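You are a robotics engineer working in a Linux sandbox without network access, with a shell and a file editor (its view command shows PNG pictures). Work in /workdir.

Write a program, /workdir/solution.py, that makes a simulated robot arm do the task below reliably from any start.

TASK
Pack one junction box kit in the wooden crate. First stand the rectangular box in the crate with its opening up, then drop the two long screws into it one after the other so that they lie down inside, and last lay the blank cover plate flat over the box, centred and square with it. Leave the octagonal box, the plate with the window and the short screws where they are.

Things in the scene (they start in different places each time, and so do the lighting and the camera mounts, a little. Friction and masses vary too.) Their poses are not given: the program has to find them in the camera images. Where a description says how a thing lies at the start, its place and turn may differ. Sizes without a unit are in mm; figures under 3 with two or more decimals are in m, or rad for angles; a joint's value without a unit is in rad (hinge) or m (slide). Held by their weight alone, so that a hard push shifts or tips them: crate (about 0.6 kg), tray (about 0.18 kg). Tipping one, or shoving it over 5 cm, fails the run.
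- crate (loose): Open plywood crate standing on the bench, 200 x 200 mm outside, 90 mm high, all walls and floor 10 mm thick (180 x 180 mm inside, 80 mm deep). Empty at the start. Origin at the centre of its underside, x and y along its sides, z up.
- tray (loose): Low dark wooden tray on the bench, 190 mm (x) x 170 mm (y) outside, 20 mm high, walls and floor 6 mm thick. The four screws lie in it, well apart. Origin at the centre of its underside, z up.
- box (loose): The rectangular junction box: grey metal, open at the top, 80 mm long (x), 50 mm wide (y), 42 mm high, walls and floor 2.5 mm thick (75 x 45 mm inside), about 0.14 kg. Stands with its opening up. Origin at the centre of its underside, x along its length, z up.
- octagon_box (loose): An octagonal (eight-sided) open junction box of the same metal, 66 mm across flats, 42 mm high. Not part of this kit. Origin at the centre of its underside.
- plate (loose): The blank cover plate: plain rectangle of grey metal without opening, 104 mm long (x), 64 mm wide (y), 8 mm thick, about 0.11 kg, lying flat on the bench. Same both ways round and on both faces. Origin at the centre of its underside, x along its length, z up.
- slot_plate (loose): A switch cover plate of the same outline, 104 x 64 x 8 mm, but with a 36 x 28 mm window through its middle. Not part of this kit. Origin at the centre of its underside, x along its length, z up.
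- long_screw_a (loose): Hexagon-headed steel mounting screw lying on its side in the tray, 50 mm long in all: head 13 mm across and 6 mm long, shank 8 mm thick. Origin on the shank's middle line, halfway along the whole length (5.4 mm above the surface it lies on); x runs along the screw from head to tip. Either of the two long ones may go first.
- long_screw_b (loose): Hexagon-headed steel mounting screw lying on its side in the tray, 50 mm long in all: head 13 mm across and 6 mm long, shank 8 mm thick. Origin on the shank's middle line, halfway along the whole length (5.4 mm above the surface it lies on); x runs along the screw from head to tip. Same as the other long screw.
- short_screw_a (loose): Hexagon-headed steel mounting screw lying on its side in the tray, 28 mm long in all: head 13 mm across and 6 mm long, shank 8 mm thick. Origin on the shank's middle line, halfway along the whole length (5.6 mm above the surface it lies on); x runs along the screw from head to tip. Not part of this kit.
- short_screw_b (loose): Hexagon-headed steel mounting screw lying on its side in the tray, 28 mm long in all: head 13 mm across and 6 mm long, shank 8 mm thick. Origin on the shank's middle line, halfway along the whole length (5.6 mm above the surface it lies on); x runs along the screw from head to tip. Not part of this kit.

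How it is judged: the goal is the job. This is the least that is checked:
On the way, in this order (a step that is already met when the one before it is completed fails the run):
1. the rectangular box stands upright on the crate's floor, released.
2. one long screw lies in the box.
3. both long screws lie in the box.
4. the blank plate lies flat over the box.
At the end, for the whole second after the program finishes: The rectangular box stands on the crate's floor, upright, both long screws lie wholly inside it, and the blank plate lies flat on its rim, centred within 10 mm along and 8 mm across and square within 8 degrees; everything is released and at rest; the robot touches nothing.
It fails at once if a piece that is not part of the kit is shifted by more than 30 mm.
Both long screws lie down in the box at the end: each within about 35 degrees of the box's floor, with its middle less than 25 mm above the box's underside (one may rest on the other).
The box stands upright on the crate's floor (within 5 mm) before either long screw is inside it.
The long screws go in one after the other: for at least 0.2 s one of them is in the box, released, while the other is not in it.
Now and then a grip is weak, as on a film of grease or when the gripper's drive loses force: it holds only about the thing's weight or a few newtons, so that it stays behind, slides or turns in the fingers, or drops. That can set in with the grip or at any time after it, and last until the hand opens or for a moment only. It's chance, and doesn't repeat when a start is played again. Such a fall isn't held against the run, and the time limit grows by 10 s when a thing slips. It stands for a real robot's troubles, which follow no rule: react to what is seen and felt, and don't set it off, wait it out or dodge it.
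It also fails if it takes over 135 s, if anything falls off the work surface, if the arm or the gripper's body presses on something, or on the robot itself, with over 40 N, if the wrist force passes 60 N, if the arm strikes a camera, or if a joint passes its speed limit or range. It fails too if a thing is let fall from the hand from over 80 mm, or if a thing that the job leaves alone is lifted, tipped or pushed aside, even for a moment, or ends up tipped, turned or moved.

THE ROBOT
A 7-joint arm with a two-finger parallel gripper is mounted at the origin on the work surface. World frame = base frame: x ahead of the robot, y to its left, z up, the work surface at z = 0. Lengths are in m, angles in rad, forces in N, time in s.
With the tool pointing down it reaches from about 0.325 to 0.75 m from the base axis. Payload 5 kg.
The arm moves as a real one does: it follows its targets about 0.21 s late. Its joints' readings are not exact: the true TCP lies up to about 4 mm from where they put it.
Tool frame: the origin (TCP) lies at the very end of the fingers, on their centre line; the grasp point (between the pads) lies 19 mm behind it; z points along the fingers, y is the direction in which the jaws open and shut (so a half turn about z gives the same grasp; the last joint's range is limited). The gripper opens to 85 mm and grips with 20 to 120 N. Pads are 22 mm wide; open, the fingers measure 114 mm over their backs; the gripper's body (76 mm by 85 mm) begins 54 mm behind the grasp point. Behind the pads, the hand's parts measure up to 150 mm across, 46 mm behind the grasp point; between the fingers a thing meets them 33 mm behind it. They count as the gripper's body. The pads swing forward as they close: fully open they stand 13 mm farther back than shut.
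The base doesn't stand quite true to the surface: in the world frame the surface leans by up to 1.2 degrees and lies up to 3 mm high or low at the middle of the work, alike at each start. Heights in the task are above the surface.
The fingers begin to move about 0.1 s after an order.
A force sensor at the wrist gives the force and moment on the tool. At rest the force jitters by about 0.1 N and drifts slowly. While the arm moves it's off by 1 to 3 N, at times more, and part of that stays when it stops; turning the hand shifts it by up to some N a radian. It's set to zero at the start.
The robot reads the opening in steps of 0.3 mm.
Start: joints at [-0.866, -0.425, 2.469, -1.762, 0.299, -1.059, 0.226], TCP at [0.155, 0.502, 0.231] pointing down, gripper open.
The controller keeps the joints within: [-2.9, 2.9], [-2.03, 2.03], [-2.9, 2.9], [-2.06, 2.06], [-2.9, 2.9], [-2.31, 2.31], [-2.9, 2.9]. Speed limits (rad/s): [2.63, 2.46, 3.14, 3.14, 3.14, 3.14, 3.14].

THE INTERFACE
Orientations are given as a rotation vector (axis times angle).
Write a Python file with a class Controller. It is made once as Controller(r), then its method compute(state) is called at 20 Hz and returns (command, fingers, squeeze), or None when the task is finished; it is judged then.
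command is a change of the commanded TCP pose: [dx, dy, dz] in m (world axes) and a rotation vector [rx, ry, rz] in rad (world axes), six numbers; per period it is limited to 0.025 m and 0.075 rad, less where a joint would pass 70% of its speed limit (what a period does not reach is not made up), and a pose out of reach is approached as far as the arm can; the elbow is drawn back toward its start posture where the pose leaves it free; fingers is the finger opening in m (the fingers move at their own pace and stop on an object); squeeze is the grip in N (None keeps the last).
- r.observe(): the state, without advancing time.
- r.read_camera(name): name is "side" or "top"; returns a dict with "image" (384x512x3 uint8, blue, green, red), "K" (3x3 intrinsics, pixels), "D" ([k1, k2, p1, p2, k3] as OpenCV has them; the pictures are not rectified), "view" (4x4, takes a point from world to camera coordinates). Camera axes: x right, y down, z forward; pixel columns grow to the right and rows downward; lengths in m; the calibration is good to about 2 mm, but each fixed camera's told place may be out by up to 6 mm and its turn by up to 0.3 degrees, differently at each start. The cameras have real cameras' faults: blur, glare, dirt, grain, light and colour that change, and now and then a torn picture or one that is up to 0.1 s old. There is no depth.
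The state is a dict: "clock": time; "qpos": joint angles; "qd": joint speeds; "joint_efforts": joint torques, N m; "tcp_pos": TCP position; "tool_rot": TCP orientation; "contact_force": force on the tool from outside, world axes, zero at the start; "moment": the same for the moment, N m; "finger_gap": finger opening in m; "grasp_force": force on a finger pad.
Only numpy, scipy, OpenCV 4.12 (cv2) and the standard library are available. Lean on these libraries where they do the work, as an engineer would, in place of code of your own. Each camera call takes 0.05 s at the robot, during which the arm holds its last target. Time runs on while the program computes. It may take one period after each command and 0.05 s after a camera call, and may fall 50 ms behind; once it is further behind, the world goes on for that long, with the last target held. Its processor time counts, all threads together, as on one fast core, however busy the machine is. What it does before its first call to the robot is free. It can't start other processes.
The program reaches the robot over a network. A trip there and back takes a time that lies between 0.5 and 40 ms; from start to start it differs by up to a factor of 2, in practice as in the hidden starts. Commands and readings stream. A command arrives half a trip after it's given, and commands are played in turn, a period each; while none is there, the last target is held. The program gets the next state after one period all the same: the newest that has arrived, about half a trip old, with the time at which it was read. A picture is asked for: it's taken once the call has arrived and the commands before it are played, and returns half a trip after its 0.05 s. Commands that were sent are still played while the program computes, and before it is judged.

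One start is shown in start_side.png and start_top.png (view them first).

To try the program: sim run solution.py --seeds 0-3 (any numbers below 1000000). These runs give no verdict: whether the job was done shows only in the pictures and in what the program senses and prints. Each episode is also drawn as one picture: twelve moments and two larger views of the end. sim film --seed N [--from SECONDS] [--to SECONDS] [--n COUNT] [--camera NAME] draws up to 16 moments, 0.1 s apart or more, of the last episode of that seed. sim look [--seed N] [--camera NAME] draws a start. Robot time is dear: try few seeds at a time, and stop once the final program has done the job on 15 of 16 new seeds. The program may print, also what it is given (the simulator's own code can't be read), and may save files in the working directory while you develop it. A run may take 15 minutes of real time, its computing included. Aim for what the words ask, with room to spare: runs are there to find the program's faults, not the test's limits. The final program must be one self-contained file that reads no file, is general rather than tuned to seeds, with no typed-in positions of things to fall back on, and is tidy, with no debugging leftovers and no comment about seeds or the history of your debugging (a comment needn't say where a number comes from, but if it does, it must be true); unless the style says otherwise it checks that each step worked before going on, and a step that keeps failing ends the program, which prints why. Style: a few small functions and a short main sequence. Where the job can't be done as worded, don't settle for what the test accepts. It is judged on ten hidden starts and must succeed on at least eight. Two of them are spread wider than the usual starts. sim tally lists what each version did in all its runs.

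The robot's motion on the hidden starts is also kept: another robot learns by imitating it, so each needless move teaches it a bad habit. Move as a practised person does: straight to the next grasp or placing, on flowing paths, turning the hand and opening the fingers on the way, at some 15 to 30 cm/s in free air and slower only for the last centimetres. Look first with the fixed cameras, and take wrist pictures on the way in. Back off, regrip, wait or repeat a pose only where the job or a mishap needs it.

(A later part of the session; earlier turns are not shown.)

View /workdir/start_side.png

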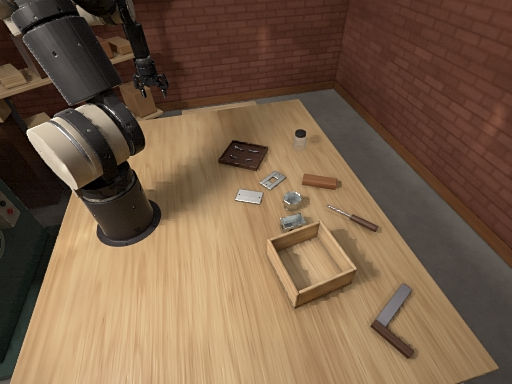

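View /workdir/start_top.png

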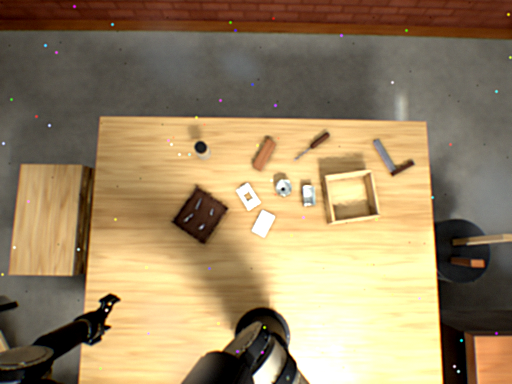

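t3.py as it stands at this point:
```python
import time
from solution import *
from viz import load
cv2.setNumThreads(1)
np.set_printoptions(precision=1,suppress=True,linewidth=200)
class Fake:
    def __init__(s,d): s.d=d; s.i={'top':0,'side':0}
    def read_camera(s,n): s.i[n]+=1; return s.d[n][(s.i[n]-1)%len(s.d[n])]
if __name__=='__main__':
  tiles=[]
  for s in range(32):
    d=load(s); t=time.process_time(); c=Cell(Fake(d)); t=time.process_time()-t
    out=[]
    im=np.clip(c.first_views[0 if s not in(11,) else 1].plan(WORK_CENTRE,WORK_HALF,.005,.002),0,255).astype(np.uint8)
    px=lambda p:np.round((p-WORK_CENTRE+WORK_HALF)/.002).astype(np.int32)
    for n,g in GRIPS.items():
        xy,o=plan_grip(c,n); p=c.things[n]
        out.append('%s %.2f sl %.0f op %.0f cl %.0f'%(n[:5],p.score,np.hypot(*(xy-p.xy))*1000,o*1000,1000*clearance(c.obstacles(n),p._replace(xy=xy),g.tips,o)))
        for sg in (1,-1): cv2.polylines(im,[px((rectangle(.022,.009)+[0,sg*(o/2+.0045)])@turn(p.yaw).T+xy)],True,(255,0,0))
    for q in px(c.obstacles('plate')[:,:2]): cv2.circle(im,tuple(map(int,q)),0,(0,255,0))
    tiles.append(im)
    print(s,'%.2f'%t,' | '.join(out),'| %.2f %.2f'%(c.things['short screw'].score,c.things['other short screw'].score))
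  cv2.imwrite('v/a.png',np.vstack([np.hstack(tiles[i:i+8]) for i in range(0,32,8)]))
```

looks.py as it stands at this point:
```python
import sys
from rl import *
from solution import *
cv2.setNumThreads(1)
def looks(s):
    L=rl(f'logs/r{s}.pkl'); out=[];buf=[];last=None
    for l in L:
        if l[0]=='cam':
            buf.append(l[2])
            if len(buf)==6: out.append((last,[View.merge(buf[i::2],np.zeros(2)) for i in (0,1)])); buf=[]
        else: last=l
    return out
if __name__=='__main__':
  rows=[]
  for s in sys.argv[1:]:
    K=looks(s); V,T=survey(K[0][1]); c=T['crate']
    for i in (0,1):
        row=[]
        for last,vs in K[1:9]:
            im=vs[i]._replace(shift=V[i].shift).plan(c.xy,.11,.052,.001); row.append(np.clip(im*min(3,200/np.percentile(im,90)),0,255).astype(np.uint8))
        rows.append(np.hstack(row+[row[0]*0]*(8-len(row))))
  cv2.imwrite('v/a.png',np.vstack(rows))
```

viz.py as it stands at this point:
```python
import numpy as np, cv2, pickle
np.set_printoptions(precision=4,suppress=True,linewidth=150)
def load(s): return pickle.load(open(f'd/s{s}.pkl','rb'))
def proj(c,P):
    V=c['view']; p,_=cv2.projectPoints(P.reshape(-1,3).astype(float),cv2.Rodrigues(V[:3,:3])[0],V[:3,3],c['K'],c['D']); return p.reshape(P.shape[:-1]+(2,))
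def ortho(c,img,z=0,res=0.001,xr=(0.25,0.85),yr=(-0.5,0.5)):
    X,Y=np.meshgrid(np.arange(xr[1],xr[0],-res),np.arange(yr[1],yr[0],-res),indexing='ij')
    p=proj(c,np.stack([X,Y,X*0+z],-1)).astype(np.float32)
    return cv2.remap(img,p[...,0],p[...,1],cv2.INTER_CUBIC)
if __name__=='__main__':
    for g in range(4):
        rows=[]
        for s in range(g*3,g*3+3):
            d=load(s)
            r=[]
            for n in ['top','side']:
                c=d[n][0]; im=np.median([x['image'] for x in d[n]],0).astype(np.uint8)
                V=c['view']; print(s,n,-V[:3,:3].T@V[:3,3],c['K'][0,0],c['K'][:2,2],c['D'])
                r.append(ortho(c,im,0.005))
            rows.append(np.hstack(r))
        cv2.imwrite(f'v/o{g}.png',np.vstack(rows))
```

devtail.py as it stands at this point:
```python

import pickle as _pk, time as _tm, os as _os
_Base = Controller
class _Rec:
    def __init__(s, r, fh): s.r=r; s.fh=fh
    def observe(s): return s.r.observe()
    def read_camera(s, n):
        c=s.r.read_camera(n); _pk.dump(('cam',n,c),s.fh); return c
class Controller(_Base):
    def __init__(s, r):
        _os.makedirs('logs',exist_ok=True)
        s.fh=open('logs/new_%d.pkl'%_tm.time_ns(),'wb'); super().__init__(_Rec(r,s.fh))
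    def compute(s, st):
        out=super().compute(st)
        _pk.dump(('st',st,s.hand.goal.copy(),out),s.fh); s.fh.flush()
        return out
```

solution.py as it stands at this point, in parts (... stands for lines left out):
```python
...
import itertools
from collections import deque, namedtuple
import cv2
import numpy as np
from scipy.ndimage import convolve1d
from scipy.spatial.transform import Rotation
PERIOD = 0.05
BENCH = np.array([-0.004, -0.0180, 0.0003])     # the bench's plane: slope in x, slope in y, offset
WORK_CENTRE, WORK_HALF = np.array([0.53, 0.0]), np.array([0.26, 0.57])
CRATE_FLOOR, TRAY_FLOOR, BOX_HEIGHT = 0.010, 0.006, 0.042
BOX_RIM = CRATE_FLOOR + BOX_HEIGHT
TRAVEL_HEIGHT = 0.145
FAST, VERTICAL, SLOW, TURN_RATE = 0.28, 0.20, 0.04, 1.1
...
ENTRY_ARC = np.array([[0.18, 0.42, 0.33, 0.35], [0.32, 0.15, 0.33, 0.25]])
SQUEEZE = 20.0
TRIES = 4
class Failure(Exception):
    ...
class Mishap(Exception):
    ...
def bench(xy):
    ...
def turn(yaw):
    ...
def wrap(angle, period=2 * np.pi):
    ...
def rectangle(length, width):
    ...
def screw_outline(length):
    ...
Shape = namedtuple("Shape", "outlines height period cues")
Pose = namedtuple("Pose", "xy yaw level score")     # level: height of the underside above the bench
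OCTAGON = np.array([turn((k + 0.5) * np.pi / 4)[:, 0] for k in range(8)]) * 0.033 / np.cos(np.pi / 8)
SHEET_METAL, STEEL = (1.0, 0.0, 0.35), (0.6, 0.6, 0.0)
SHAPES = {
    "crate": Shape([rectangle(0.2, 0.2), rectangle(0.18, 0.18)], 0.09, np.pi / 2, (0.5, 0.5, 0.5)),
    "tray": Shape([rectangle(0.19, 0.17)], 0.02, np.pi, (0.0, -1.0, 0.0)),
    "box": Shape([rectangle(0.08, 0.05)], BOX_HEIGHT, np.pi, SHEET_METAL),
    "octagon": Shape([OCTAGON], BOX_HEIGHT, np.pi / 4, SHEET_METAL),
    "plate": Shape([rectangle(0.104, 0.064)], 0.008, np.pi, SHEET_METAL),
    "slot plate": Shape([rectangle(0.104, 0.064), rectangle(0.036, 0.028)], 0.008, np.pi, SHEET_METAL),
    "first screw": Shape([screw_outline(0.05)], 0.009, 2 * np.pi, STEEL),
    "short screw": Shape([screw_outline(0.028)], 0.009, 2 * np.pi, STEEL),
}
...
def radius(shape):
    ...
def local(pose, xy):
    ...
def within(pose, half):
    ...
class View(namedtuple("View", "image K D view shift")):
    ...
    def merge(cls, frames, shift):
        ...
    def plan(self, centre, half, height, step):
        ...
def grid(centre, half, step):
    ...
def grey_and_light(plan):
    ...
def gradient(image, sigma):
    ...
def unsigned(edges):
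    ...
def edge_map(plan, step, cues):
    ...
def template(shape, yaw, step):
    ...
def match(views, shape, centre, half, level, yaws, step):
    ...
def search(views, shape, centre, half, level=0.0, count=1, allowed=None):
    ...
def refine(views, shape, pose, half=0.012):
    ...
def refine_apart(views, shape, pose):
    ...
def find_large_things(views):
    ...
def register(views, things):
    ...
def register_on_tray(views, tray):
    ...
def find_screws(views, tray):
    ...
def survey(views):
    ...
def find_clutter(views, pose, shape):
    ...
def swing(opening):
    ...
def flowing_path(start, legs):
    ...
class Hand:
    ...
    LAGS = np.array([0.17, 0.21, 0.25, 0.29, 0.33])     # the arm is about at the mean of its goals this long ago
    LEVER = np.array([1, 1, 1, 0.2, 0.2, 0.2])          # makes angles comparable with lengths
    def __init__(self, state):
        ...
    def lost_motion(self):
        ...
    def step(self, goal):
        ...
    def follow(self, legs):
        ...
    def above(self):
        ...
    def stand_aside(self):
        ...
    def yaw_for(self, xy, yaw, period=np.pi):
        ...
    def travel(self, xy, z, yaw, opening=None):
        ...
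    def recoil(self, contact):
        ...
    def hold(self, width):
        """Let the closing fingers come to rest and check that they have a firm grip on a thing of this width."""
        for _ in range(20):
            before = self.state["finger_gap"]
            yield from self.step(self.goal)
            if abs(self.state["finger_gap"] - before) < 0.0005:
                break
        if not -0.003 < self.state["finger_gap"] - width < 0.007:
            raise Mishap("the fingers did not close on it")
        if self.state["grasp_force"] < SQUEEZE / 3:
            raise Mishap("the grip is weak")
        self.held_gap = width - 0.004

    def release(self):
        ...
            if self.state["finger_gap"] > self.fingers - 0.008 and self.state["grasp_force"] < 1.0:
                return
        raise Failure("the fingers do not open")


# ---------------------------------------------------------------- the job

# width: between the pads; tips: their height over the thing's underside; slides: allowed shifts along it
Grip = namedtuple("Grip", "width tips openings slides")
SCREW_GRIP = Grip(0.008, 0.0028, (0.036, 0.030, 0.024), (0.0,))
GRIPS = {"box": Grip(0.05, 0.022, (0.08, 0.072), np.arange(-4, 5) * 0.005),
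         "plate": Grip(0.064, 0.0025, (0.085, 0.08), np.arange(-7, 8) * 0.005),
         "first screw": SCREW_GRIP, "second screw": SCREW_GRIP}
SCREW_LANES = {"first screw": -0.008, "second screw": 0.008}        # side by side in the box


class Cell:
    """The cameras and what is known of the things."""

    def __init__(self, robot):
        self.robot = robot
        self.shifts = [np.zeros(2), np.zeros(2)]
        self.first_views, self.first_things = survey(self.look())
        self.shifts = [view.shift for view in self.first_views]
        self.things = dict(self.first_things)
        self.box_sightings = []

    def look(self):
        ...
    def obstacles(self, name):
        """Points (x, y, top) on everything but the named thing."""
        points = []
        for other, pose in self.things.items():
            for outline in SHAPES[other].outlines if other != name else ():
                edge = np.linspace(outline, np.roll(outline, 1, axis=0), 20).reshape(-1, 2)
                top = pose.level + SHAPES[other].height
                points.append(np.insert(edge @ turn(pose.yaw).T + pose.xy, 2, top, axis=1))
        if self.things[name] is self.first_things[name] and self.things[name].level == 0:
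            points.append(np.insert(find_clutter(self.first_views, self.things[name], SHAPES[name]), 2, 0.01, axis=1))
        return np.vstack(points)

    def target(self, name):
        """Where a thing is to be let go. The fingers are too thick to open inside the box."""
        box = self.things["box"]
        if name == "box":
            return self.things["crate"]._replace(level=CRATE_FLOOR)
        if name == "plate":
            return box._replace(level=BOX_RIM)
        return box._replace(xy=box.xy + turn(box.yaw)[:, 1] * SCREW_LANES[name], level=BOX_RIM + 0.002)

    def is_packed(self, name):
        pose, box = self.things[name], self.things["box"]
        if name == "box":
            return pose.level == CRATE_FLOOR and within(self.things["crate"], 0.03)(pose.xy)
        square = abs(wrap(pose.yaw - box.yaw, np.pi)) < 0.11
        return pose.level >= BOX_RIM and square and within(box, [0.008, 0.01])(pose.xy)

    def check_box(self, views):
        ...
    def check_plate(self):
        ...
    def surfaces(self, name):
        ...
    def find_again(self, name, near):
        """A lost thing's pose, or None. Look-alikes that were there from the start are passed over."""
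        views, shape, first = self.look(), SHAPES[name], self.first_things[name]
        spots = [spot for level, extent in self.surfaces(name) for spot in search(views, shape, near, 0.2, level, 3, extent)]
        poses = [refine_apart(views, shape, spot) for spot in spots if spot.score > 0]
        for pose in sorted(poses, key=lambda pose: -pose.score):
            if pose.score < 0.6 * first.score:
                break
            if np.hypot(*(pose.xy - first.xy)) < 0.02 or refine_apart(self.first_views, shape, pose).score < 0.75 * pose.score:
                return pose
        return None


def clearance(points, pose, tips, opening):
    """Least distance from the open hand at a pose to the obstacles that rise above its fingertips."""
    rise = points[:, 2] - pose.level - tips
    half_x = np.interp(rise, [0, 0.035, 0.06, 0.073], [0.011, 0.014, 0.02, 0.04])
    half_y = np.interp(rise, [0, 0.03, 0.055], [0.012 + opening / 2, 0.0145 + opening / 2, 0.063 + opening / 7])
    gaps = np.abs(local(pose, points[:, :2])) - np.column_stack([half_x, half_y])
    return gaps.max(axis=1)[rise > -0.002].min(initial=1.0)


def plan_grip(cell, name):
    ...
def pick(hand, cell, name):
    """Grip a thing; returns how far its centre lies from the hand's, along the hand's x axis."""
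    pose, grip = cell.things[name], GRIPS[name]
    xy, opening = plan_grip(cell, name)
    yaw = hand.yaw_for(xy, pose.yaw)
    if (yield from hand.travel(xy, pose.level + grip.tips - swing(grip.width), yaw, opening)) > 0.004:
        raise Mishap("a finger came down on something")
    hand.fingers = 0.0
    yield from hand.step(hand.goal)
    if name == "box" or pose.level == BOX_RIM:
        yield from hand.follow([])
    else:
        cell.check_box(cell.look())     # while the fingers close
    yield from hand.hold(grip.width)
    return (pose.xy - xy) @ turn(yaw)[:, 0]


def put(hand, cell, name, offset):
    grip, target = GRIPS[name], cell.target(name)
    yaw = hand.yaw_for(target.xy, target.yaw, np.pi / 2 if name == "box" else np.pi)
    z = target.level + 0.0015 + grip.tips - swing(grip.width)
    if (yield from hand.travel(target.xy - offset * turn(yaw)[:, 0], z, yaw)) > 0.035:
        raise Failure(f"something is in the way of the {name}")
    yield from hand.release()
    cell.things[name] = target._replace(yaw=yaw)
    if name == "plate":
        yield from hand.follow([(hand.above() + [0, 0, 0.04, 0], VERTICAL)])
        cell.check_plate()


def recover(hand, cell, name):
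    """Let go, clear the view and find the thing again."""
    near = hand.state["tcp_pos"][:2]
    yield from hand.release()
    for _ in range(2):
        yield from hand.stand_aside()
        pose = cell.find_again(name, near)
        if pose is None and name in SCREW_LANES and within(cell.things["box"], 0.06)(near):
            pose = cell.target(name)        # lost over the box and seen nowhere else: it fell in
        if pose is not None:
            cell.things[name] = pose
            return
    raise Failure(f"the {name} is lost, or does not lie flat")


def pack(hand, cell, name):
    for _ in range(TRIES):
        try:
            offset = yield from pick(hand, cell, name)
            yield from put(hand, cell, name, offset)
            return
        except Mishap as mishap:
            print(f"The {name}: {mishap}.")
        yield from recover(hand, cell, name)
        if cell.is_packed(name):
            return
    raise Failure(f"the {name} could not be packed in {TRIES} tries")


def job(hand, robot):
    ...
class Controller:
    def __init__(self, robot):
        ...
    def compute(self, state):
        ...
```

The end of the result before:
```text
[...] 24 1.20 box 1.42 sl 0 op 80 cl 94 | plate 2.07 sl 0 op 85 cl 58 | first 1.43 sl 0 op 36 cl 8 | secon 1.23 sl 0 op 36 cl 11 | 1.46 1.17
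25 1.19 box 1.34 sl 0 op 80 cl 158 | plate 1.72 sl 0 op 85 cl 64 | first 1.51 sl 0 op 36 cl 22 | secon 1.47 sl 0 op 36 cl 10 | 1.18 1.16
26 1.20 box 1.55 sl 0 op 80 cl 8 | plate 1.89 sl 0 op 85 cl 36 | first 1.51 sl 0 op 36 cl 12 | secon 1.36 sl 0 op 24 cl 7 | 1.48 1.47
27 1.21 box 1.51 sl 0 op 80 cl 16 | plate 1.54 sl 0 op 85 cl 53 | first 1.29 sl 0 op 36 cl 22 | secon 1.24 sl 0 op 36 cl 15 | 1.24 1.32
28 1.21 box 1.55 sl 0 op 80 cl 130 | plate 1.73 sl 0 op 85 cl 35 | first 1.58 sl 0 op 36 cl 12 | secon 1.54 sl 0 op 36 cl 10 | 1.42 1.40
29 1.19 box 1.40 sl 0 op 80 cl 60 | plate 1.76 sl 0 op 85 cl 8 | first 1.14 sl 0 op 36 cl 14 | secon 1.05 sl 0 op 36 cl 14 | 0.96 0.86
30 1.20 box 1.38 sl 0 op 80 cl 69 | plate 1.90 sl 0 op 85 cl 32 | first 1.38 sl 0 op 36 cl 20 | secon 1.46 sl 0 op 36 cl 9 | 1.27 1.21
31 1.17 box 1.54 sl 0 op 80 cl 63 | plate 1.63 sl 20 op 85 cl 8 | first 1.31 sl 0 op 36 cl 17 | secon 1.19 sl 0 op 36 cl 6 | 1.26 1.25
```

```bash
cd /workdir && python - <<'E'
s=open('solution.py').read()
def rep(a,b):
    global s
    assert s.count(a)==1,(a,s.count(a))
    s=s.replace(a,b)
rep('''        """Let the closing fingers come to rest and check that they have a firm grip on a thing of this width."""
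        for _ in range(20):
            before = self.state["finger_gap"]
            yield from self.step(self.goal)
            if abs(self.state["finger_gap"] - before) < 0.0005:
                break
        if not -0.003 < self.state["finger_gap"] - width < 0.007:
            raise Mishap("the fingers did not close on it")
        if self.state["grasp_force"] < SQUEEZE / 3:
            raise Mishap("the grip is weak")
        self.held_gap = width - 0.004
''','''        """Let the closing fingers come to rest and check that they have a firm grip on a thing of this width."""
        for _ in range(16):
            before = self.state["finger_gap"]
            yield from self.step(self.goal)
            gap, firm = self.state["finger_gap"], self.state["grasp_force"] > SQUEEZE / 3
            if gap < width - 0.003 or firm and abs(gap - before) < 0.0005:
                break
        if not -0.003 <= gap - width < 0.007:
            raise Mishap("the fingers did not close on it")
        if not firm:
            raise Mishap("the grip is weak")
        self.held_gap = width - 0.004
''')
rep('''    if name == "box" or pose.level == BOX_RIM:
        yield from hand.follow([])
    else:
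        cell''','''    if name != "box":
        cell''')
rep('''# width: between the pads; tips: their height over the thing's underside; slides: allowed shifts along it
Grip = namedtuple("Grip", "width tips openings slides")
SCREW_GRIP = Grip(0.008, 0.0028, (0.036, 0.030, 0.024), (0.0,))
GRIPS = {"box": Grip(0.05, 0.022, (0.08, 0.072), np.arange(-4, 5) * 0.005),
         "plate": Grip(0.064, 0.0025, (0.085, 0.08), np.arange(-7, 8) * 0.005),
''','''# width: between the pads; tips: their height over the thing's underside; slides: allowed shifts along it;
# drop: how far above its place it is let go. The fingers are too thick to open inside the box.
Grip = namedtuple("Grip", "width tips openings slides drop")
SCREW_GRIP = Grip(0.008, 0.0028, (0.036, 0.030, 0.024), (0.0,), BOX_HEIGHT + 0.003)
GRIPS = {"box": Grip(0.05, 0.022, (0.08, 0.072), np.arange(-4, 5) * 0.005, 0.0015),
         "plate": Grip(0.064, 0.0025, (0.085, 0.08), np.arange(-7, 8) * 0.005, 0.0015),
''')
rep('''        """Where a thing is to be let go. The fingers are too thick to open inside the box."""
''','')
rep('''SCREW_LANES[name], level=BOX_RIM + 0.002)''','''SCREW_LANES[name])''')
rep('''        square = abs(wrap(pose.yaw - box.yaw, np.pi)) < 0.11
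        return pose.level >= BOX_RIM and square and within(box, [0.008, 0.01])(pose.xy)
''','''        if name == "plate":
            square = abs(wrap(pose.yaw - box.yaw, np.pi)) < 0.11
            return pose.level == BOX_RIM and square and within(box, [0.008, 0.01])(pose.xy)
        return within(box, [0.02, 0.015])(pose.xy)
''')
rep('''    z = target.level + 0.0015 + grip.tips''','''    z = target.level + grip.drop + grip.tips''')
rep('''        self.things = dict(self.first_things)
''','''        self.things = dict(self.first_things)
        self.found_in = dict.fromkeys(self.things, self.first_views)
''')
rep('''        for other, pose in self.things.items():
            for outline in SHAPES[other].outlines if other != name else ():
                edge''','''        for other in self.things.keys() - {name}:
            pose = self.things[other]
            for outline in [rectangle(0.178, 0.158)] * (other == "tray") + SHAPES[other].outlines:
                edge''')
rep('''        if self.things[name] is self.first_things[name] and self.things[name].level == 0:
            points.append(np.insert(find_clutter(self.first_views, self.things[name], SHAPES[name]), 2, 0.01, axis=1))
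''','''        if self.things[name].level == 0:
            clutter = find_clutter(self.found_in[name], self.things[name], SHAPES[name])
            points.append(np.insert(clutter, 2, 0.01, axis=1))
''')
rep('''0.75 * pose.score:
                return pose''','''0.75 * pose.score:
                self.found_in[name] = views
                return pose''')
rep('''    yield from hand.release()
    for _ in range(2):''','''    if hand.fingers == 0:
        yield from hand.release()
    for _ in range(2):''')
open('solution.py','w').write(s)
E
python t3.py | cut -d'|' -f3,4
cat > devtail.py <<'E'

import pickle as _pk, time as _tm, os as _os
_Base = Controller
_FAULTS = {}
class _Rec:
    def __init__(s, r, fh): s.r=r; s.fh=fh
    def observe(s): return s.r.observe()
    def read_camera(s, n):
        c=s.r.read_camera(n); _pk.dump(('cam',n,c),s.fh); return c
_fa=Cell.find_again
def _fa2(s,n,near):
    p=_fa(s,n,near); print('  found',n,'near',near.round(3),p, 'first %.2f'%s.first_things[n].score); return p
Cell.find_again=_fa2
_cb=Cell.check_box
def _cb2(s,v):
    _cb(s,v); b=s.things['box']
    print('  box along %.1f'%(1000*local(b._replace(xy=s.things['crate'].xy),b.xy)[0]),len(s.box_sightings),end=';')
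Cell.check_box=_cb2
_cp=Cell.check_plate
def _cp2(s):
    try: _cp(s)
    finally:
        p=s.things['plate']; print('  plate',(1000*local(s.things['box'],p.xy)).round(1),'%.1f deg score %.2f'%(np.degrees(wrap(p.yaw-s.things['box'].yaw,np.pi)),p.score))
Cell.check_plate=_cp2
class Controller(_Base):
    def __init__(s, r):
        _os.makedirs('logs',exist_ok=True)
        s.fh=open('logs/new_%d.pkl'%_tm.time_ns(),'wb'); super().__init__(_Rec(r,s.fh)); s.n=0; s.t=None; s.was=None
    def compute(s, st):
        out=super().compute(st)
        h=s.hand.held_gap
        if h and not s.was: s.n+=1; s.t=st['clock']; s.g=st['finger_gap']
        s.was=h
        if out and h and s.n in _FAULTS and 0<=st['clock']-s.t-_FAULTS[s.n]<(.7 if _FAULTS[s.n]<.3 else .25): out=(out[0],s.g+.008,out[2])
        _pk.dump(('st',st,s.hand.goal.copy(),out),s.fh); s.fh.flush()
        return out
E
cat > go.sh <<'E'
#!/bin/bash
cat solution.py devtail.py | sed "s/^_FAULTS = {}/_FAULTS = {$F}/" > dev.py
for s in "$@"; do sim run dev.py --seeds $s | grep -v '^1 run'; mv logs/new_*.pkl logs/r$s.pkl; done
E
```

```text
 first 1.23 sl 0 op 36 cl 18 | secon 1.16 sl 0 op 36 cl 8 
 first 1.03 sl 0 op 36 cl 14 | secon 1.08 sl 0 op 36 cl 11 
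 first 1.43 sl 0 op 30 cl 9 | secon 1.61 sl 0 op 24 cl 6 
 first 1.43 sl 0 op 36 cl 17 | secon 1.19 sl 0 op 24 cl 9 
 first 1.47 sl 0 op 36 cl 7 | secon 1.26 sl 0 op 36 cl 10 
 first 1.34 sl 0 op 36 cl 12 | secon 1.27 sl 0 op 36 cl 13 
 first 1.51 sl 0 op 36 cl 14 | secon 1.38 sl 0 op 30 cl 7 
 first 1.21 sl 0 op 36 cl 8 | secon 1.18 sl 0 op 36 cl 9 
 first 1.53 sl 0 op 36 cl 8 | secon 1.14 sl 0 op 36 cl 8 
 first 1.31 sl 0 op 36 cl 12 | secon 1.23 sl 0 op 36 cl 8 
 first 1.33 sl 0 op 36 cl 18 | secon 1.34 sl 0 op 36 cl 15 
 first 1.40 sl 0 op 24 cl 8 | secon 1.43 sl 0 op 36 cl 6 
 first 1.17 sl 0 op 24 cl 8 | secon 1.11 sl 0 op 36 cl 10 
 first 1.10 sl 0 op 36 cl 15 | secon 1.12 sl 0 op 36 cl 9 
 first 1.31 sl 0 op 30 cl 7 | secon 1.35 sl 0 op 36 cl 12 
 first 1.35 sl 0 op 36 cl 7 | secon 1.39 sl 0 op 36 cl 17 
 first 1.27 sl 0 op 36 cl 9 | secon 1.03 sl 0 op 36 cl 16 
 first 1.42 sl 0 op 30 cl 7 | secon 1.22 sl 0 op 24 cl -3 
 first 1.18 sl 0 op 36 cl 17 | secon 1.09 sl 0 op 36 cl 12 
 first 1.32 sl 0 op 36 cl 14 | secon 1.12 sl 0 op 36 cl 7 
 first 1.35 sl 0 op 36 cl 17 | secon 1.19 sl 0 op 36 cl 12 
 first 1.45 sl 0 op 36 cl 12 | secon 1.23 sl 0 op 24 cl 9 
 first 1.20 sl 0 op 36 cl 7 | secon 1.12 sl 0 op 36 cl 16 
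 first 1.38 sl 0 op 36 cl 15 | secon 1.27 sl 0 op 24 cl 9 
 first 1.43 sl 0 op 36 cl 8 | secon 1.23 sl 0 op 36 cl 7 
 first 1.51 sl 0 op 36 cl 19 | secon 1.47 sl 0 op 30 cl 8 
 first 1.51 sl 0 op 36 cl 9 | secon 1.36 sl 0 op 24 cl 7 
 first 1.29 sl 0 op 36 cl 18 | secon 1.24 sl 0 op 36 cl 9 
 first 1.58 sl 0 op 36 cl 8 | secon 1.54 sl 0 op 36 cl 10 
 first 1.14 sl 0 op 36 cl 10 | secon 1.05 sl 0 op 36 cl 14 
 first 1.38 sl 0 op 36 cl 16 | secon 1.46 sl 0 op 30 cl 6 
 first 1.31 sl 0 op 36 cl 12 | secon 1.19 sl 0 op 36 cl 6
```

```bash
cd /workdir && cat > t5.py <<'E'
from t3 import *
import sys
tiles=[]
for s in map(int,sys.argv[1:]):
    c=Cell(Fake(load(s))); T=c.things['tray']; col=[]
    for v in register_on_tray(c.first_views,T):
        im=v.plan(T.xy,.125,.012,.0007); im=np.clip(im*min(4,220/np.percentile(im,95)),0,255).astype(np.uint8)
        px=lambda p:np.round((p-T.xy+.125)/.0007).astype(np.int32)
        for n in ('first screw','second screw'):
            xy,o=plan_grip(c,n); p=c.things[n]
            for sg in (1,-1): cv2.polylines(im,[px((rectangle(.022,.012)+[0,sg*(o/2+.006)])@turn(p.yaw).T+xy)],True,(255,0,0))
        for q in px(c.obstacles('plate')[:,:2]): cv2.circle(im,tuple(map(int,q)),0,(0,255,0))
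        col.append(im)
    tiles.append(np.vstack(col))
cv2.imwrite('v/a.png',np.hstack(tiles))
E
python t5.py 17 2 26 31 12
```

View /workdir/v/a.png

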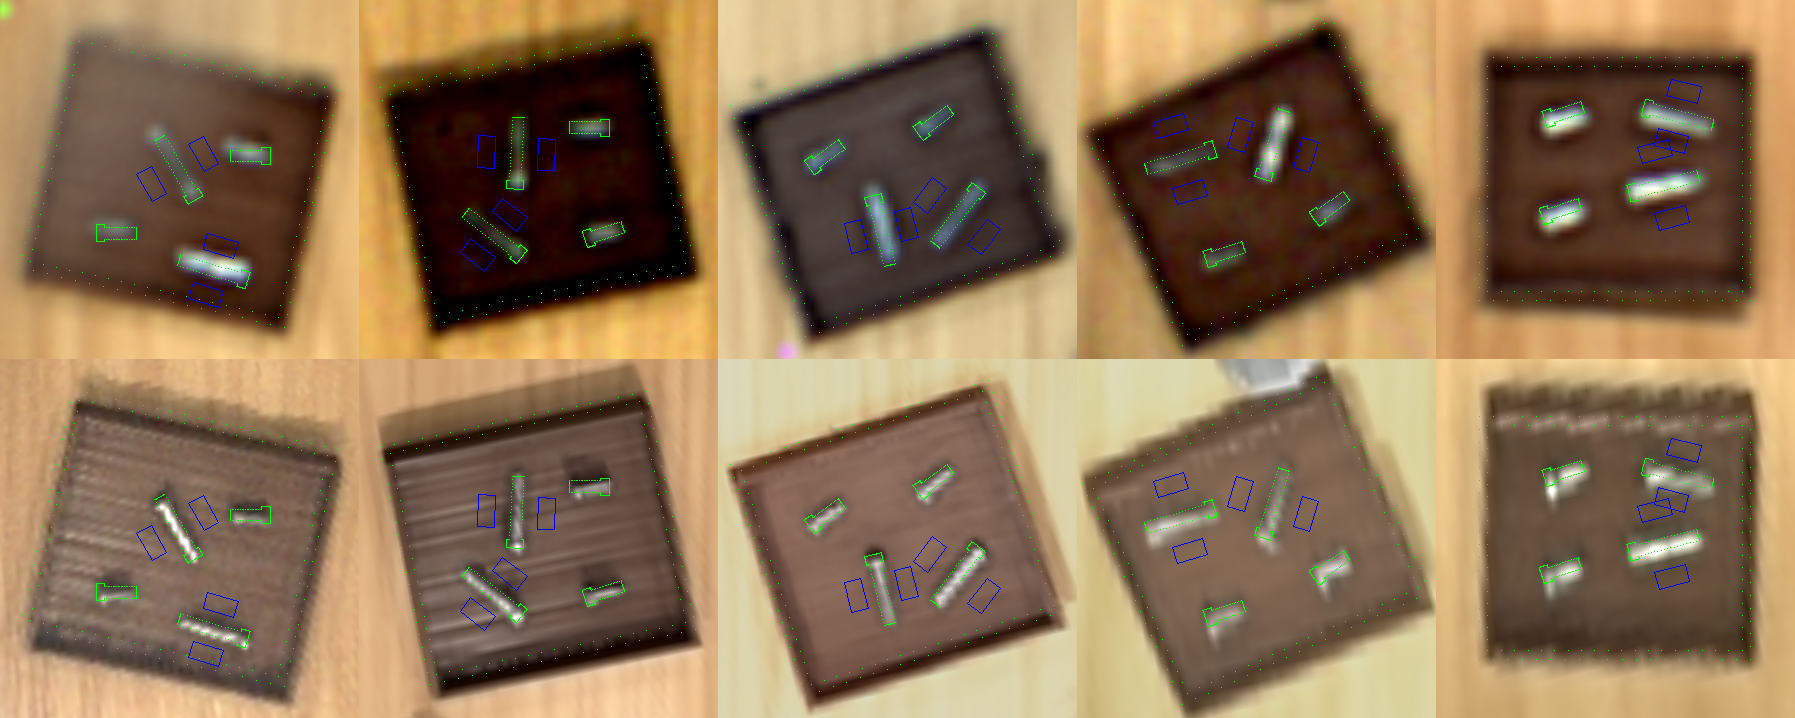

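```bash
cd /workdir && cat > f1.py <<'E'
from looks import *
tiles=[]
for s in (0,1,2,3,4,5):
    K=looks(s)
    for last,vs in K[1:]:
        st=last[1]; v=vs[1]; p=st['tcp_pos']; R=Rotation.from_rotvec(st['tool_rot']).as_matrix()
        eye=-v.view[:3,:3].T@v.view[:3,3]; d=eye-p; c=abs(R[:2,1]@d[:2])/np.hypot(*d[:2])
        if c>.3: continue
        a=np.arange(-150,151)*.0005; b=np.arange(200,-50,-1)*.0005
        P=p+a[None,:,None]*R[:,1]+b[:,None,None]*[0,0,1]
        uv=cv2.projectPoints(P.reshape(-1,3),cv2.Rodrigues(v.view[:3,:3])[0],v.view[:3,3],v.K,v.D)[0].reshape(250,301,2).astype(np.float32)
        im=cv2.remap(v.image,uv,None,cv2.INTER_CUBIC); im=np.clip(im*220/np.percentile(im,95),0,255).astype(np.uint8)
        for k in range(0,301,20): cv2.line(im,(k,240),(k,250),(0,0,255))
        for k in range(0,250,20): cv2.line(im,(0,k),(8,k),(0,0,255))
        tiles.append(cv2.resize(im,None,fx=1.5,fy=1.5)); print(s,np.linalg.norm(d),c)
tiles=tiles[:8]+[tiles[0]*0]*(8-len(tiles[:8]))
cv2.imwrite('v/a.png',np.vstack([np.hstack(tiles[:4]),np.hstack(tiles[4:])]))
E
python f1.py
```

View /workdir/v/a.png

```text
0 1.190767342754766 0.11077201603436375
0 1.393857948503557 0.2122073410186916
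1 1.0801763816852463 0.0048572877690891015
3 1.4397762978455624 0.15902329840156604
5 1.1010014598337257 0.05410812262778132
5 0.8663523544689109 0.07920179879668678
```

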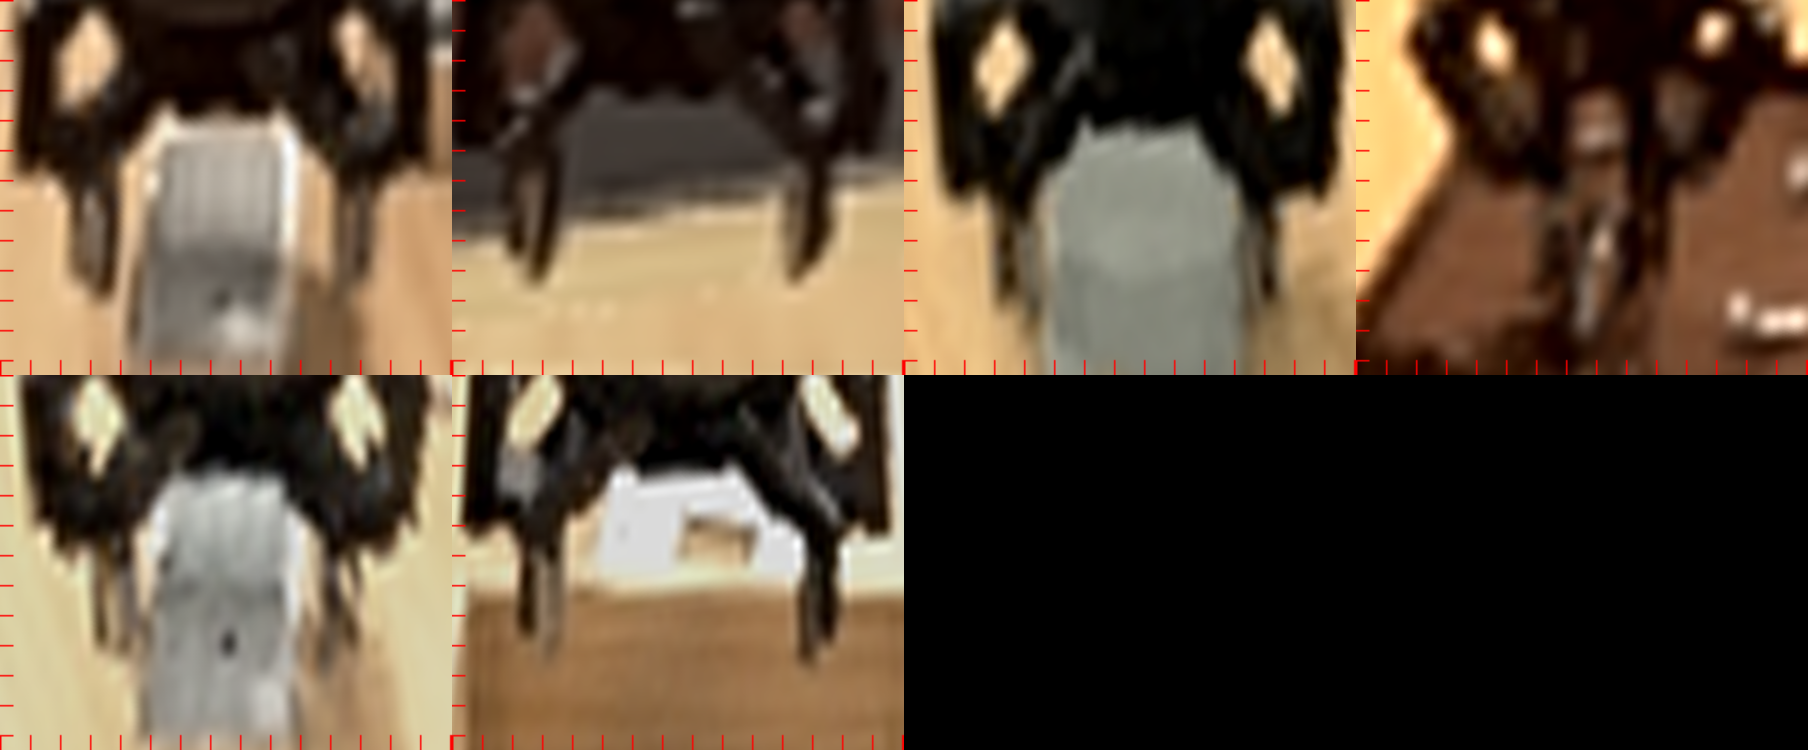

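```bash
cd /workdir && python - <<'E'
s=open('solution.py').read()
def rep(a,b):
    global s
    assert s.count(a)==1,(a,s.count(a))
    s=s.replace(a,b)
a=s.index('# width: between the pads'); b=s.index('class Cell:')
s=s[:a]+'''# A way to hold a thing. yaw: of the hand against the thing; width: between the pads; tips: their height over
# its underside; opening: of the fingers on the way down; slide: of the hand from its centre, along the pads.
Grip = namedtuple("Grip", "yaw width tips opening slide")


def grips(yaw, width, tips, openings, slides=(0.0,)):
    return [Grip(yaw, width, tips, *choice) for choice in itertools.product(openings, slides)]


SCREW_GRIPS = grips(0, 0.008, 0.0028, (0.036, 0.03, 0.024, 0.02)) + grips(np.pi / 2, 0.05, 0.0028, (0.076, 0.07, 0.064))
GRIPS = {"box": grips(0, 0.05, 0.022, (0.08, 0.072, 0.064), np.arange(-4, 5) * 0.005),
         "plate": grips(0, 0.064, 0.0025, (0.085, 0.08, 0.076), np.arange(-7, 8) * 0.005),
         "first screw": SCREW_GRIPS, "second screw": SCREW_GRIPS}
SCREW_LANES = {"first screw": -0.007, "second screw": 0.007}        # side by side in the box


'''+s[b:]
a=s.index('def clearance('); b=s.index('def recover(')
s=s[:a]+'''def hand_pose(pose, grip):
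    """Where the hand is, in plan, when it holds a thing at a pose."""
    yaw = pose.yaw + grip.yaw
    return pose._replace(xy=pose.xy + turn(yaw)[:, 0] * grip.slide, yaw=yaw)


def clearance(points, pose, grip):
    """Least distance from the open hand to the obstacles that rise above its fingertips."""
    rise, pad = points[:, 2] - pose.level - grip.tips, grip.opening / 2
    half_x = np.interp(rise, [0, 0.035, 0.06, 0.073], [0.011, 0.014, 0.02, 0.04])
    half_y = np.interp(rise, [0, 0.008, 0.03, 0.055], [pad + 0.008, pad + 0.0145, pad + 0.0145, 0.063 + pad / 3.5])
    gaps = np.abs(local(hand_pose(pose, grip), points[:, :2])) - np.column_stack([half_x, half_y])
    return gaps.max(axis=1)[rise > -0.002].min(initial=1.0)


def plan_grip(cell, name):
    """The grip with the most room on both sides of the fingers; where there is plenty, the plainest one."""
    pose, points = cell.things[name], cell.obstacles(name)

    def merit(grip):
        inside = (grip.opening - grip.width) / 2
        room = min(clearance(points, pose, grip), inside + 0.002, 0.01)
        return room + 0.1 * (inside - abs(grip.slide)) - 0.001 * grip.yaw

    grip = max(GRIPS[name], key=merit)
    if clearance(points, pose, grip) < -0.008:
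        raise Failure(f"there is no room to grip the {name}")
    return grip


def pick(hand, cell, name):
    """Grip a thing; returns the grip."""
    grip = plan_grip(cell, name)
    place = hand_pose(cell.things[name], grip)
    yaw = hand.yaw_for(place.xy, place.yaw)
    if (yield from hand.travel(place.xy, place.level + grip.tips - swing(grip.width), yaw, grip.opening)) > 0.004:
        raise Mishap("a finger came down on something")
    hand.fingers = 0.0
    yield from hand.step(hand.goal)
    if name != "box":
        cell.check_box(cell.look())     # while the fingers close
    yield from hand.hold(grip.width)
    return grip._replace(slide=grip.slide * np.cos(yaw - place.yaw))


def put(hand, cell, name, grip):
    """Set a thing down. Screws are let go above the rim: the fingers are too thick to open in the box."""
    target = cell.target(name)
    yaw = hand.yaw_for(target.xy, target.yaw + grip.yaw, np.pi / 2 if name == "box" else np.pi)
    target = target._replace(yaw=yaw - grip.yaw)
    height = BOX_RIM + 0.003 if name in SCREW_LANES else target.level + 0.0015
    if (yield from hand.travel(hand_pose(target, grip).xy, height + grip.tips - swing(grip.width), yaw)) > 0.035:
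        raise Failure(f"something is in the way of the {name}")
    yield from hand.release()
    cell.things[name] = target
    if name == "plate":
        yield from hand.follow([(hand.above() + [0, 0, 0.04, 0], VERTICAL)])
        cell.check_plate()


'''+s[b:]
rep('''            offset = yield from pick(hand, cell, name)
            yield from put(hand, cell, name, offset)''','''            grip = yield from pick(hand, cell, name)
            yield from put(hand, cell, name, grip)''')
open('solution.py','w').write(s)
E
cat > t3.py <<'E'
import time
from solution import *
from viz import load
cv2.setNumThreads(1)
np.set_printoptions(precision=1,suppress=True,linewidth=200)
class Fake:
    def __init__(s,d): s.d=d; s.i={'top':0,'side':0}
    def read_camera(s,n): s.i[n]+=1; return s.d[n][(s.i[n]-1)%len(s.d[n])]
if __name__=='__main__':
  for s in range(32):
    c=Cell(Fake(load(s))); out=[]
    for n in ('box','first screw','second screw','plate'):
        t=time.process_time(); g=plan_grip(c,n); t=time.process_time()-t; p=c.things[n]
        out.append('%s %s sl %3.0f op %.0f cl %3.0f %2.0fms'%(n[:5],'L' if g.yaw else '-',g.slide*1000,g.opening*1000,1000*clearance(c.obstacles(n),p,g),t*1000))
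        c.things[n]=c.target(n)
    print('%2d'%s,' | '.join(out))
E
python t3.py
```

```text
 0 box - sl   0 op 80 cl  53  9ms | first - sl   0 op 36 cl  17  1ms | secon - sl   0 op 24 cl  12  1ms | plate - sl   5 op 85 cl  11  7ms
 1 box - sl   0 op 80 cl  59  5ms | first - sl   0 op 36 cl  12  1ms | secon - sl   0 op 30 cl  13  1ms | plate - sl   0 op 85 cl  41  7ms
 2 box - sl   0 op 80 cl  51  5ms | first - sl   0 op 24 cl  11  1ms | secon - sl   0 op 36 cl  15  1ms | plate - sl   0 op 85 cl  16  8ms
 3 box - sl   0 op 80 cl  17  7ms | first - sl   0 op 36 cl  17  1ms | secon - sl   0 op 20 cl   9  1ms | plate - sl -30 op 85 cl  11  7ms
 4 box - sl   0 op 80 cl  46  6ms | first - sl   0 op 24 cl   9  1ms | secon - sl   0 op 36 cl  10  1ms | plate - sl   0 op 85 cl  18  7ms
 5 box - sl   0 op 80 cl  35  5ms | first - sl   0 op 36 cl  11  1ms | secon - sl   0 op 36 cl  13  1ms | plate - sl   0 op 85 cl  44  6ms
 6 box - sl   0 op 80 cl  63  5ms | first - sl   0 op 36 cl  12  1ms | secon - sl   0 op 24 cl   8  1ms | plate - sl   0 op 85 cl  33  6ms
 7 box - sl   0 op 80 cl  63  5ms | first - sl   0 op 24 cl   9  1ms | secon - sl   0 op 30 cl  11  1ms | plate - sl   0 op 85 cl  67  6ms
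 8 box - sl   0 op 80 cl  63  6ms | first - sl   0 op 24 cl  12  1ms | secon - sl   0 op 24 cl  12  1ms | plate - sl   0 op 85 cl  32  7ms
 9 box - sl   0 op 80 cl  43  6ms | first - sl   0 op 36 cl  12  1ms | secon - sl   0 op 36 cl  14  1ms | plate - sl   5 op 85 cl  14  8ms
10 box - sl   0 op 80 cl 102  6ms | first - sl   0 op 36 cl  16  1ms | secon - sl   0 op 36 cl  15  1ms | plate - sl   0 op 85 cl  22  7ms
11 box - sl   0 op 80 cl  26  6ms | first - sl   0 op 20 cl   8  1ms | secon - sl   0 op 24 cl  12  1ms | plate - sl   0 op 85 cl  15  8ms
12 box - sl   0 op 80 cl 105  6ms | first - sl   0 op 20 cl   8  1ms | secon - sl   0 op 36 cl  30  1ms | plate - sl   0 op 85 cl  58  7ms
13 box - sl   0 op 80 cl  55  7ms | first - sl   0 op 36 cl  13  1ms | secon - sl   0 op 30 cl  11  1ms | plate - sl   0 op 85 cl  18  7ms
14 box - sl   0 op 80 cl 123  5ms | first - sl   0 op 24 cl  10  1ms | secon - sl   0 op 36 cl  18  1ms | plate - sl   0 op 85 cl  16  6ms
15 box - sl   0 op 80 cl 106  5ms | first - sl   0 op 30 cl  10  1ms | secon - sl   0 op 36 cl  17  1ms | plate - sl   0 op 85 cl  35  6ms
16 box - sl   0 op 80 cl  58  6ms | first - sl   0 op 30 cl  11  1ms | secon - sl   0 op 36 cl  16  1ms | plate - sl   0 op 85 cl  23  8ms
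17 box - sl   0 op 80 cl  23  5ms | first - sl   0 op 24 cl  10  1ms | secon L sl   0 op 64 cl   4  1ms | plate - sl   0 op 85 cl  27  6ms
18 box - sl   0 op 80 cl 112  5ms | first - sl   0 op 36 cl  16  1ms | secon - sl   0 op 36 cl  11  1ms | plate - sl   0 op 85 cl  43  7ms
19 box - sl   0 op 80 cl  86  5ms | first - sl   0 op 36 cl  13  1ms | secon - sl   0 op 24 cl  12  1ms | plate - sl   0 op 85 cl  36  6ms
20 box - sl  20 op 80 cl   8  6ms | first - sl   0 op 36 cl  15  1ms | secon - sl   0 op 36 cl  10  1ms | plate - sl   0 op 85 cl  34  7ms
21 box - sl   0 op 80 cl  47  5ms | first - sl   0 op 36 cl  12  1ms | secon - sl   0 op 20 cl   9  1ms | plate - sl   0 op 85 cl  29  7ms
22 box - sl   0 op 80 cl 119  5ms | first - sl   0 op 24 cl   9  1ms | secon - sl   0 op 36 cl  15  1ms | plate - sl   0 op 85 cl  40  7ms
23 box - sl   0 op 80 cl  96  6ms | first - sl   0 op 36 cl  15  1ms | secon - sl   0 op 24 cl   8  1ms | plate - sl   0 op 85 cl  21  6ms
24 box - sl   0 op 80 cl  94  6ms | first - sl   0 op 30 cl  11  1ms | secon - sl   0 op 24 cl  11  1ms | plate - sl   0 op 85 cl  58  6ms
25 box - sl   0 op 80 cl 158  7ms | first - sl   0 op 36 cl  18  1ms | secon - sl   0 op 24 cl   9  1ms | plate - sl   0 op 85 cl  64  6ms
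26 box - sl   0 op 72 cl  11  6ms | first - sl   0 op 30 cl  10  1ms | secon - sl   0 op 36 cl  32  1ms | plate - sl   0 op 85 cl  36  7ms
27 box - sl   0 op 80 cl  16  5ms | first - sl   0 op 36 cl  16  1ms | secon - sl   0 op 30 cl  10  1ms | plate - sl   0 op 85 cl  53  7ms
28 box - sl   0 op 80 cl 130  5ms | first - sl   0 op 24 cl  11  1ms | secon - sl   0 op 30 cl  12  1ms | plate - sl   0 op 85 cl  34  7ms
29 box - sl   0 op 80 cl  64  5ms | first - sl   0 op 30 cl  11  1ms | secon - sl   0 op 36 cl  14  1ms | plate - sl   0 op 80 cl  10  7ms
30 box - sl   0 op 80 cl  69  5ms | first - sl   0 op 36 cl  14  1ms | secon - sl   0 op 20 cl   8  1ms | plate - sl   0 op 85 cl  32  7ms
31 box - sl   0 op 80 cl  63  5ms | first - sl   0 op 36 cl  10  1ms | secon - sl   0 op 36 cl  17  1ms | plate - sl  20 op 80 cl   8  7ms
```

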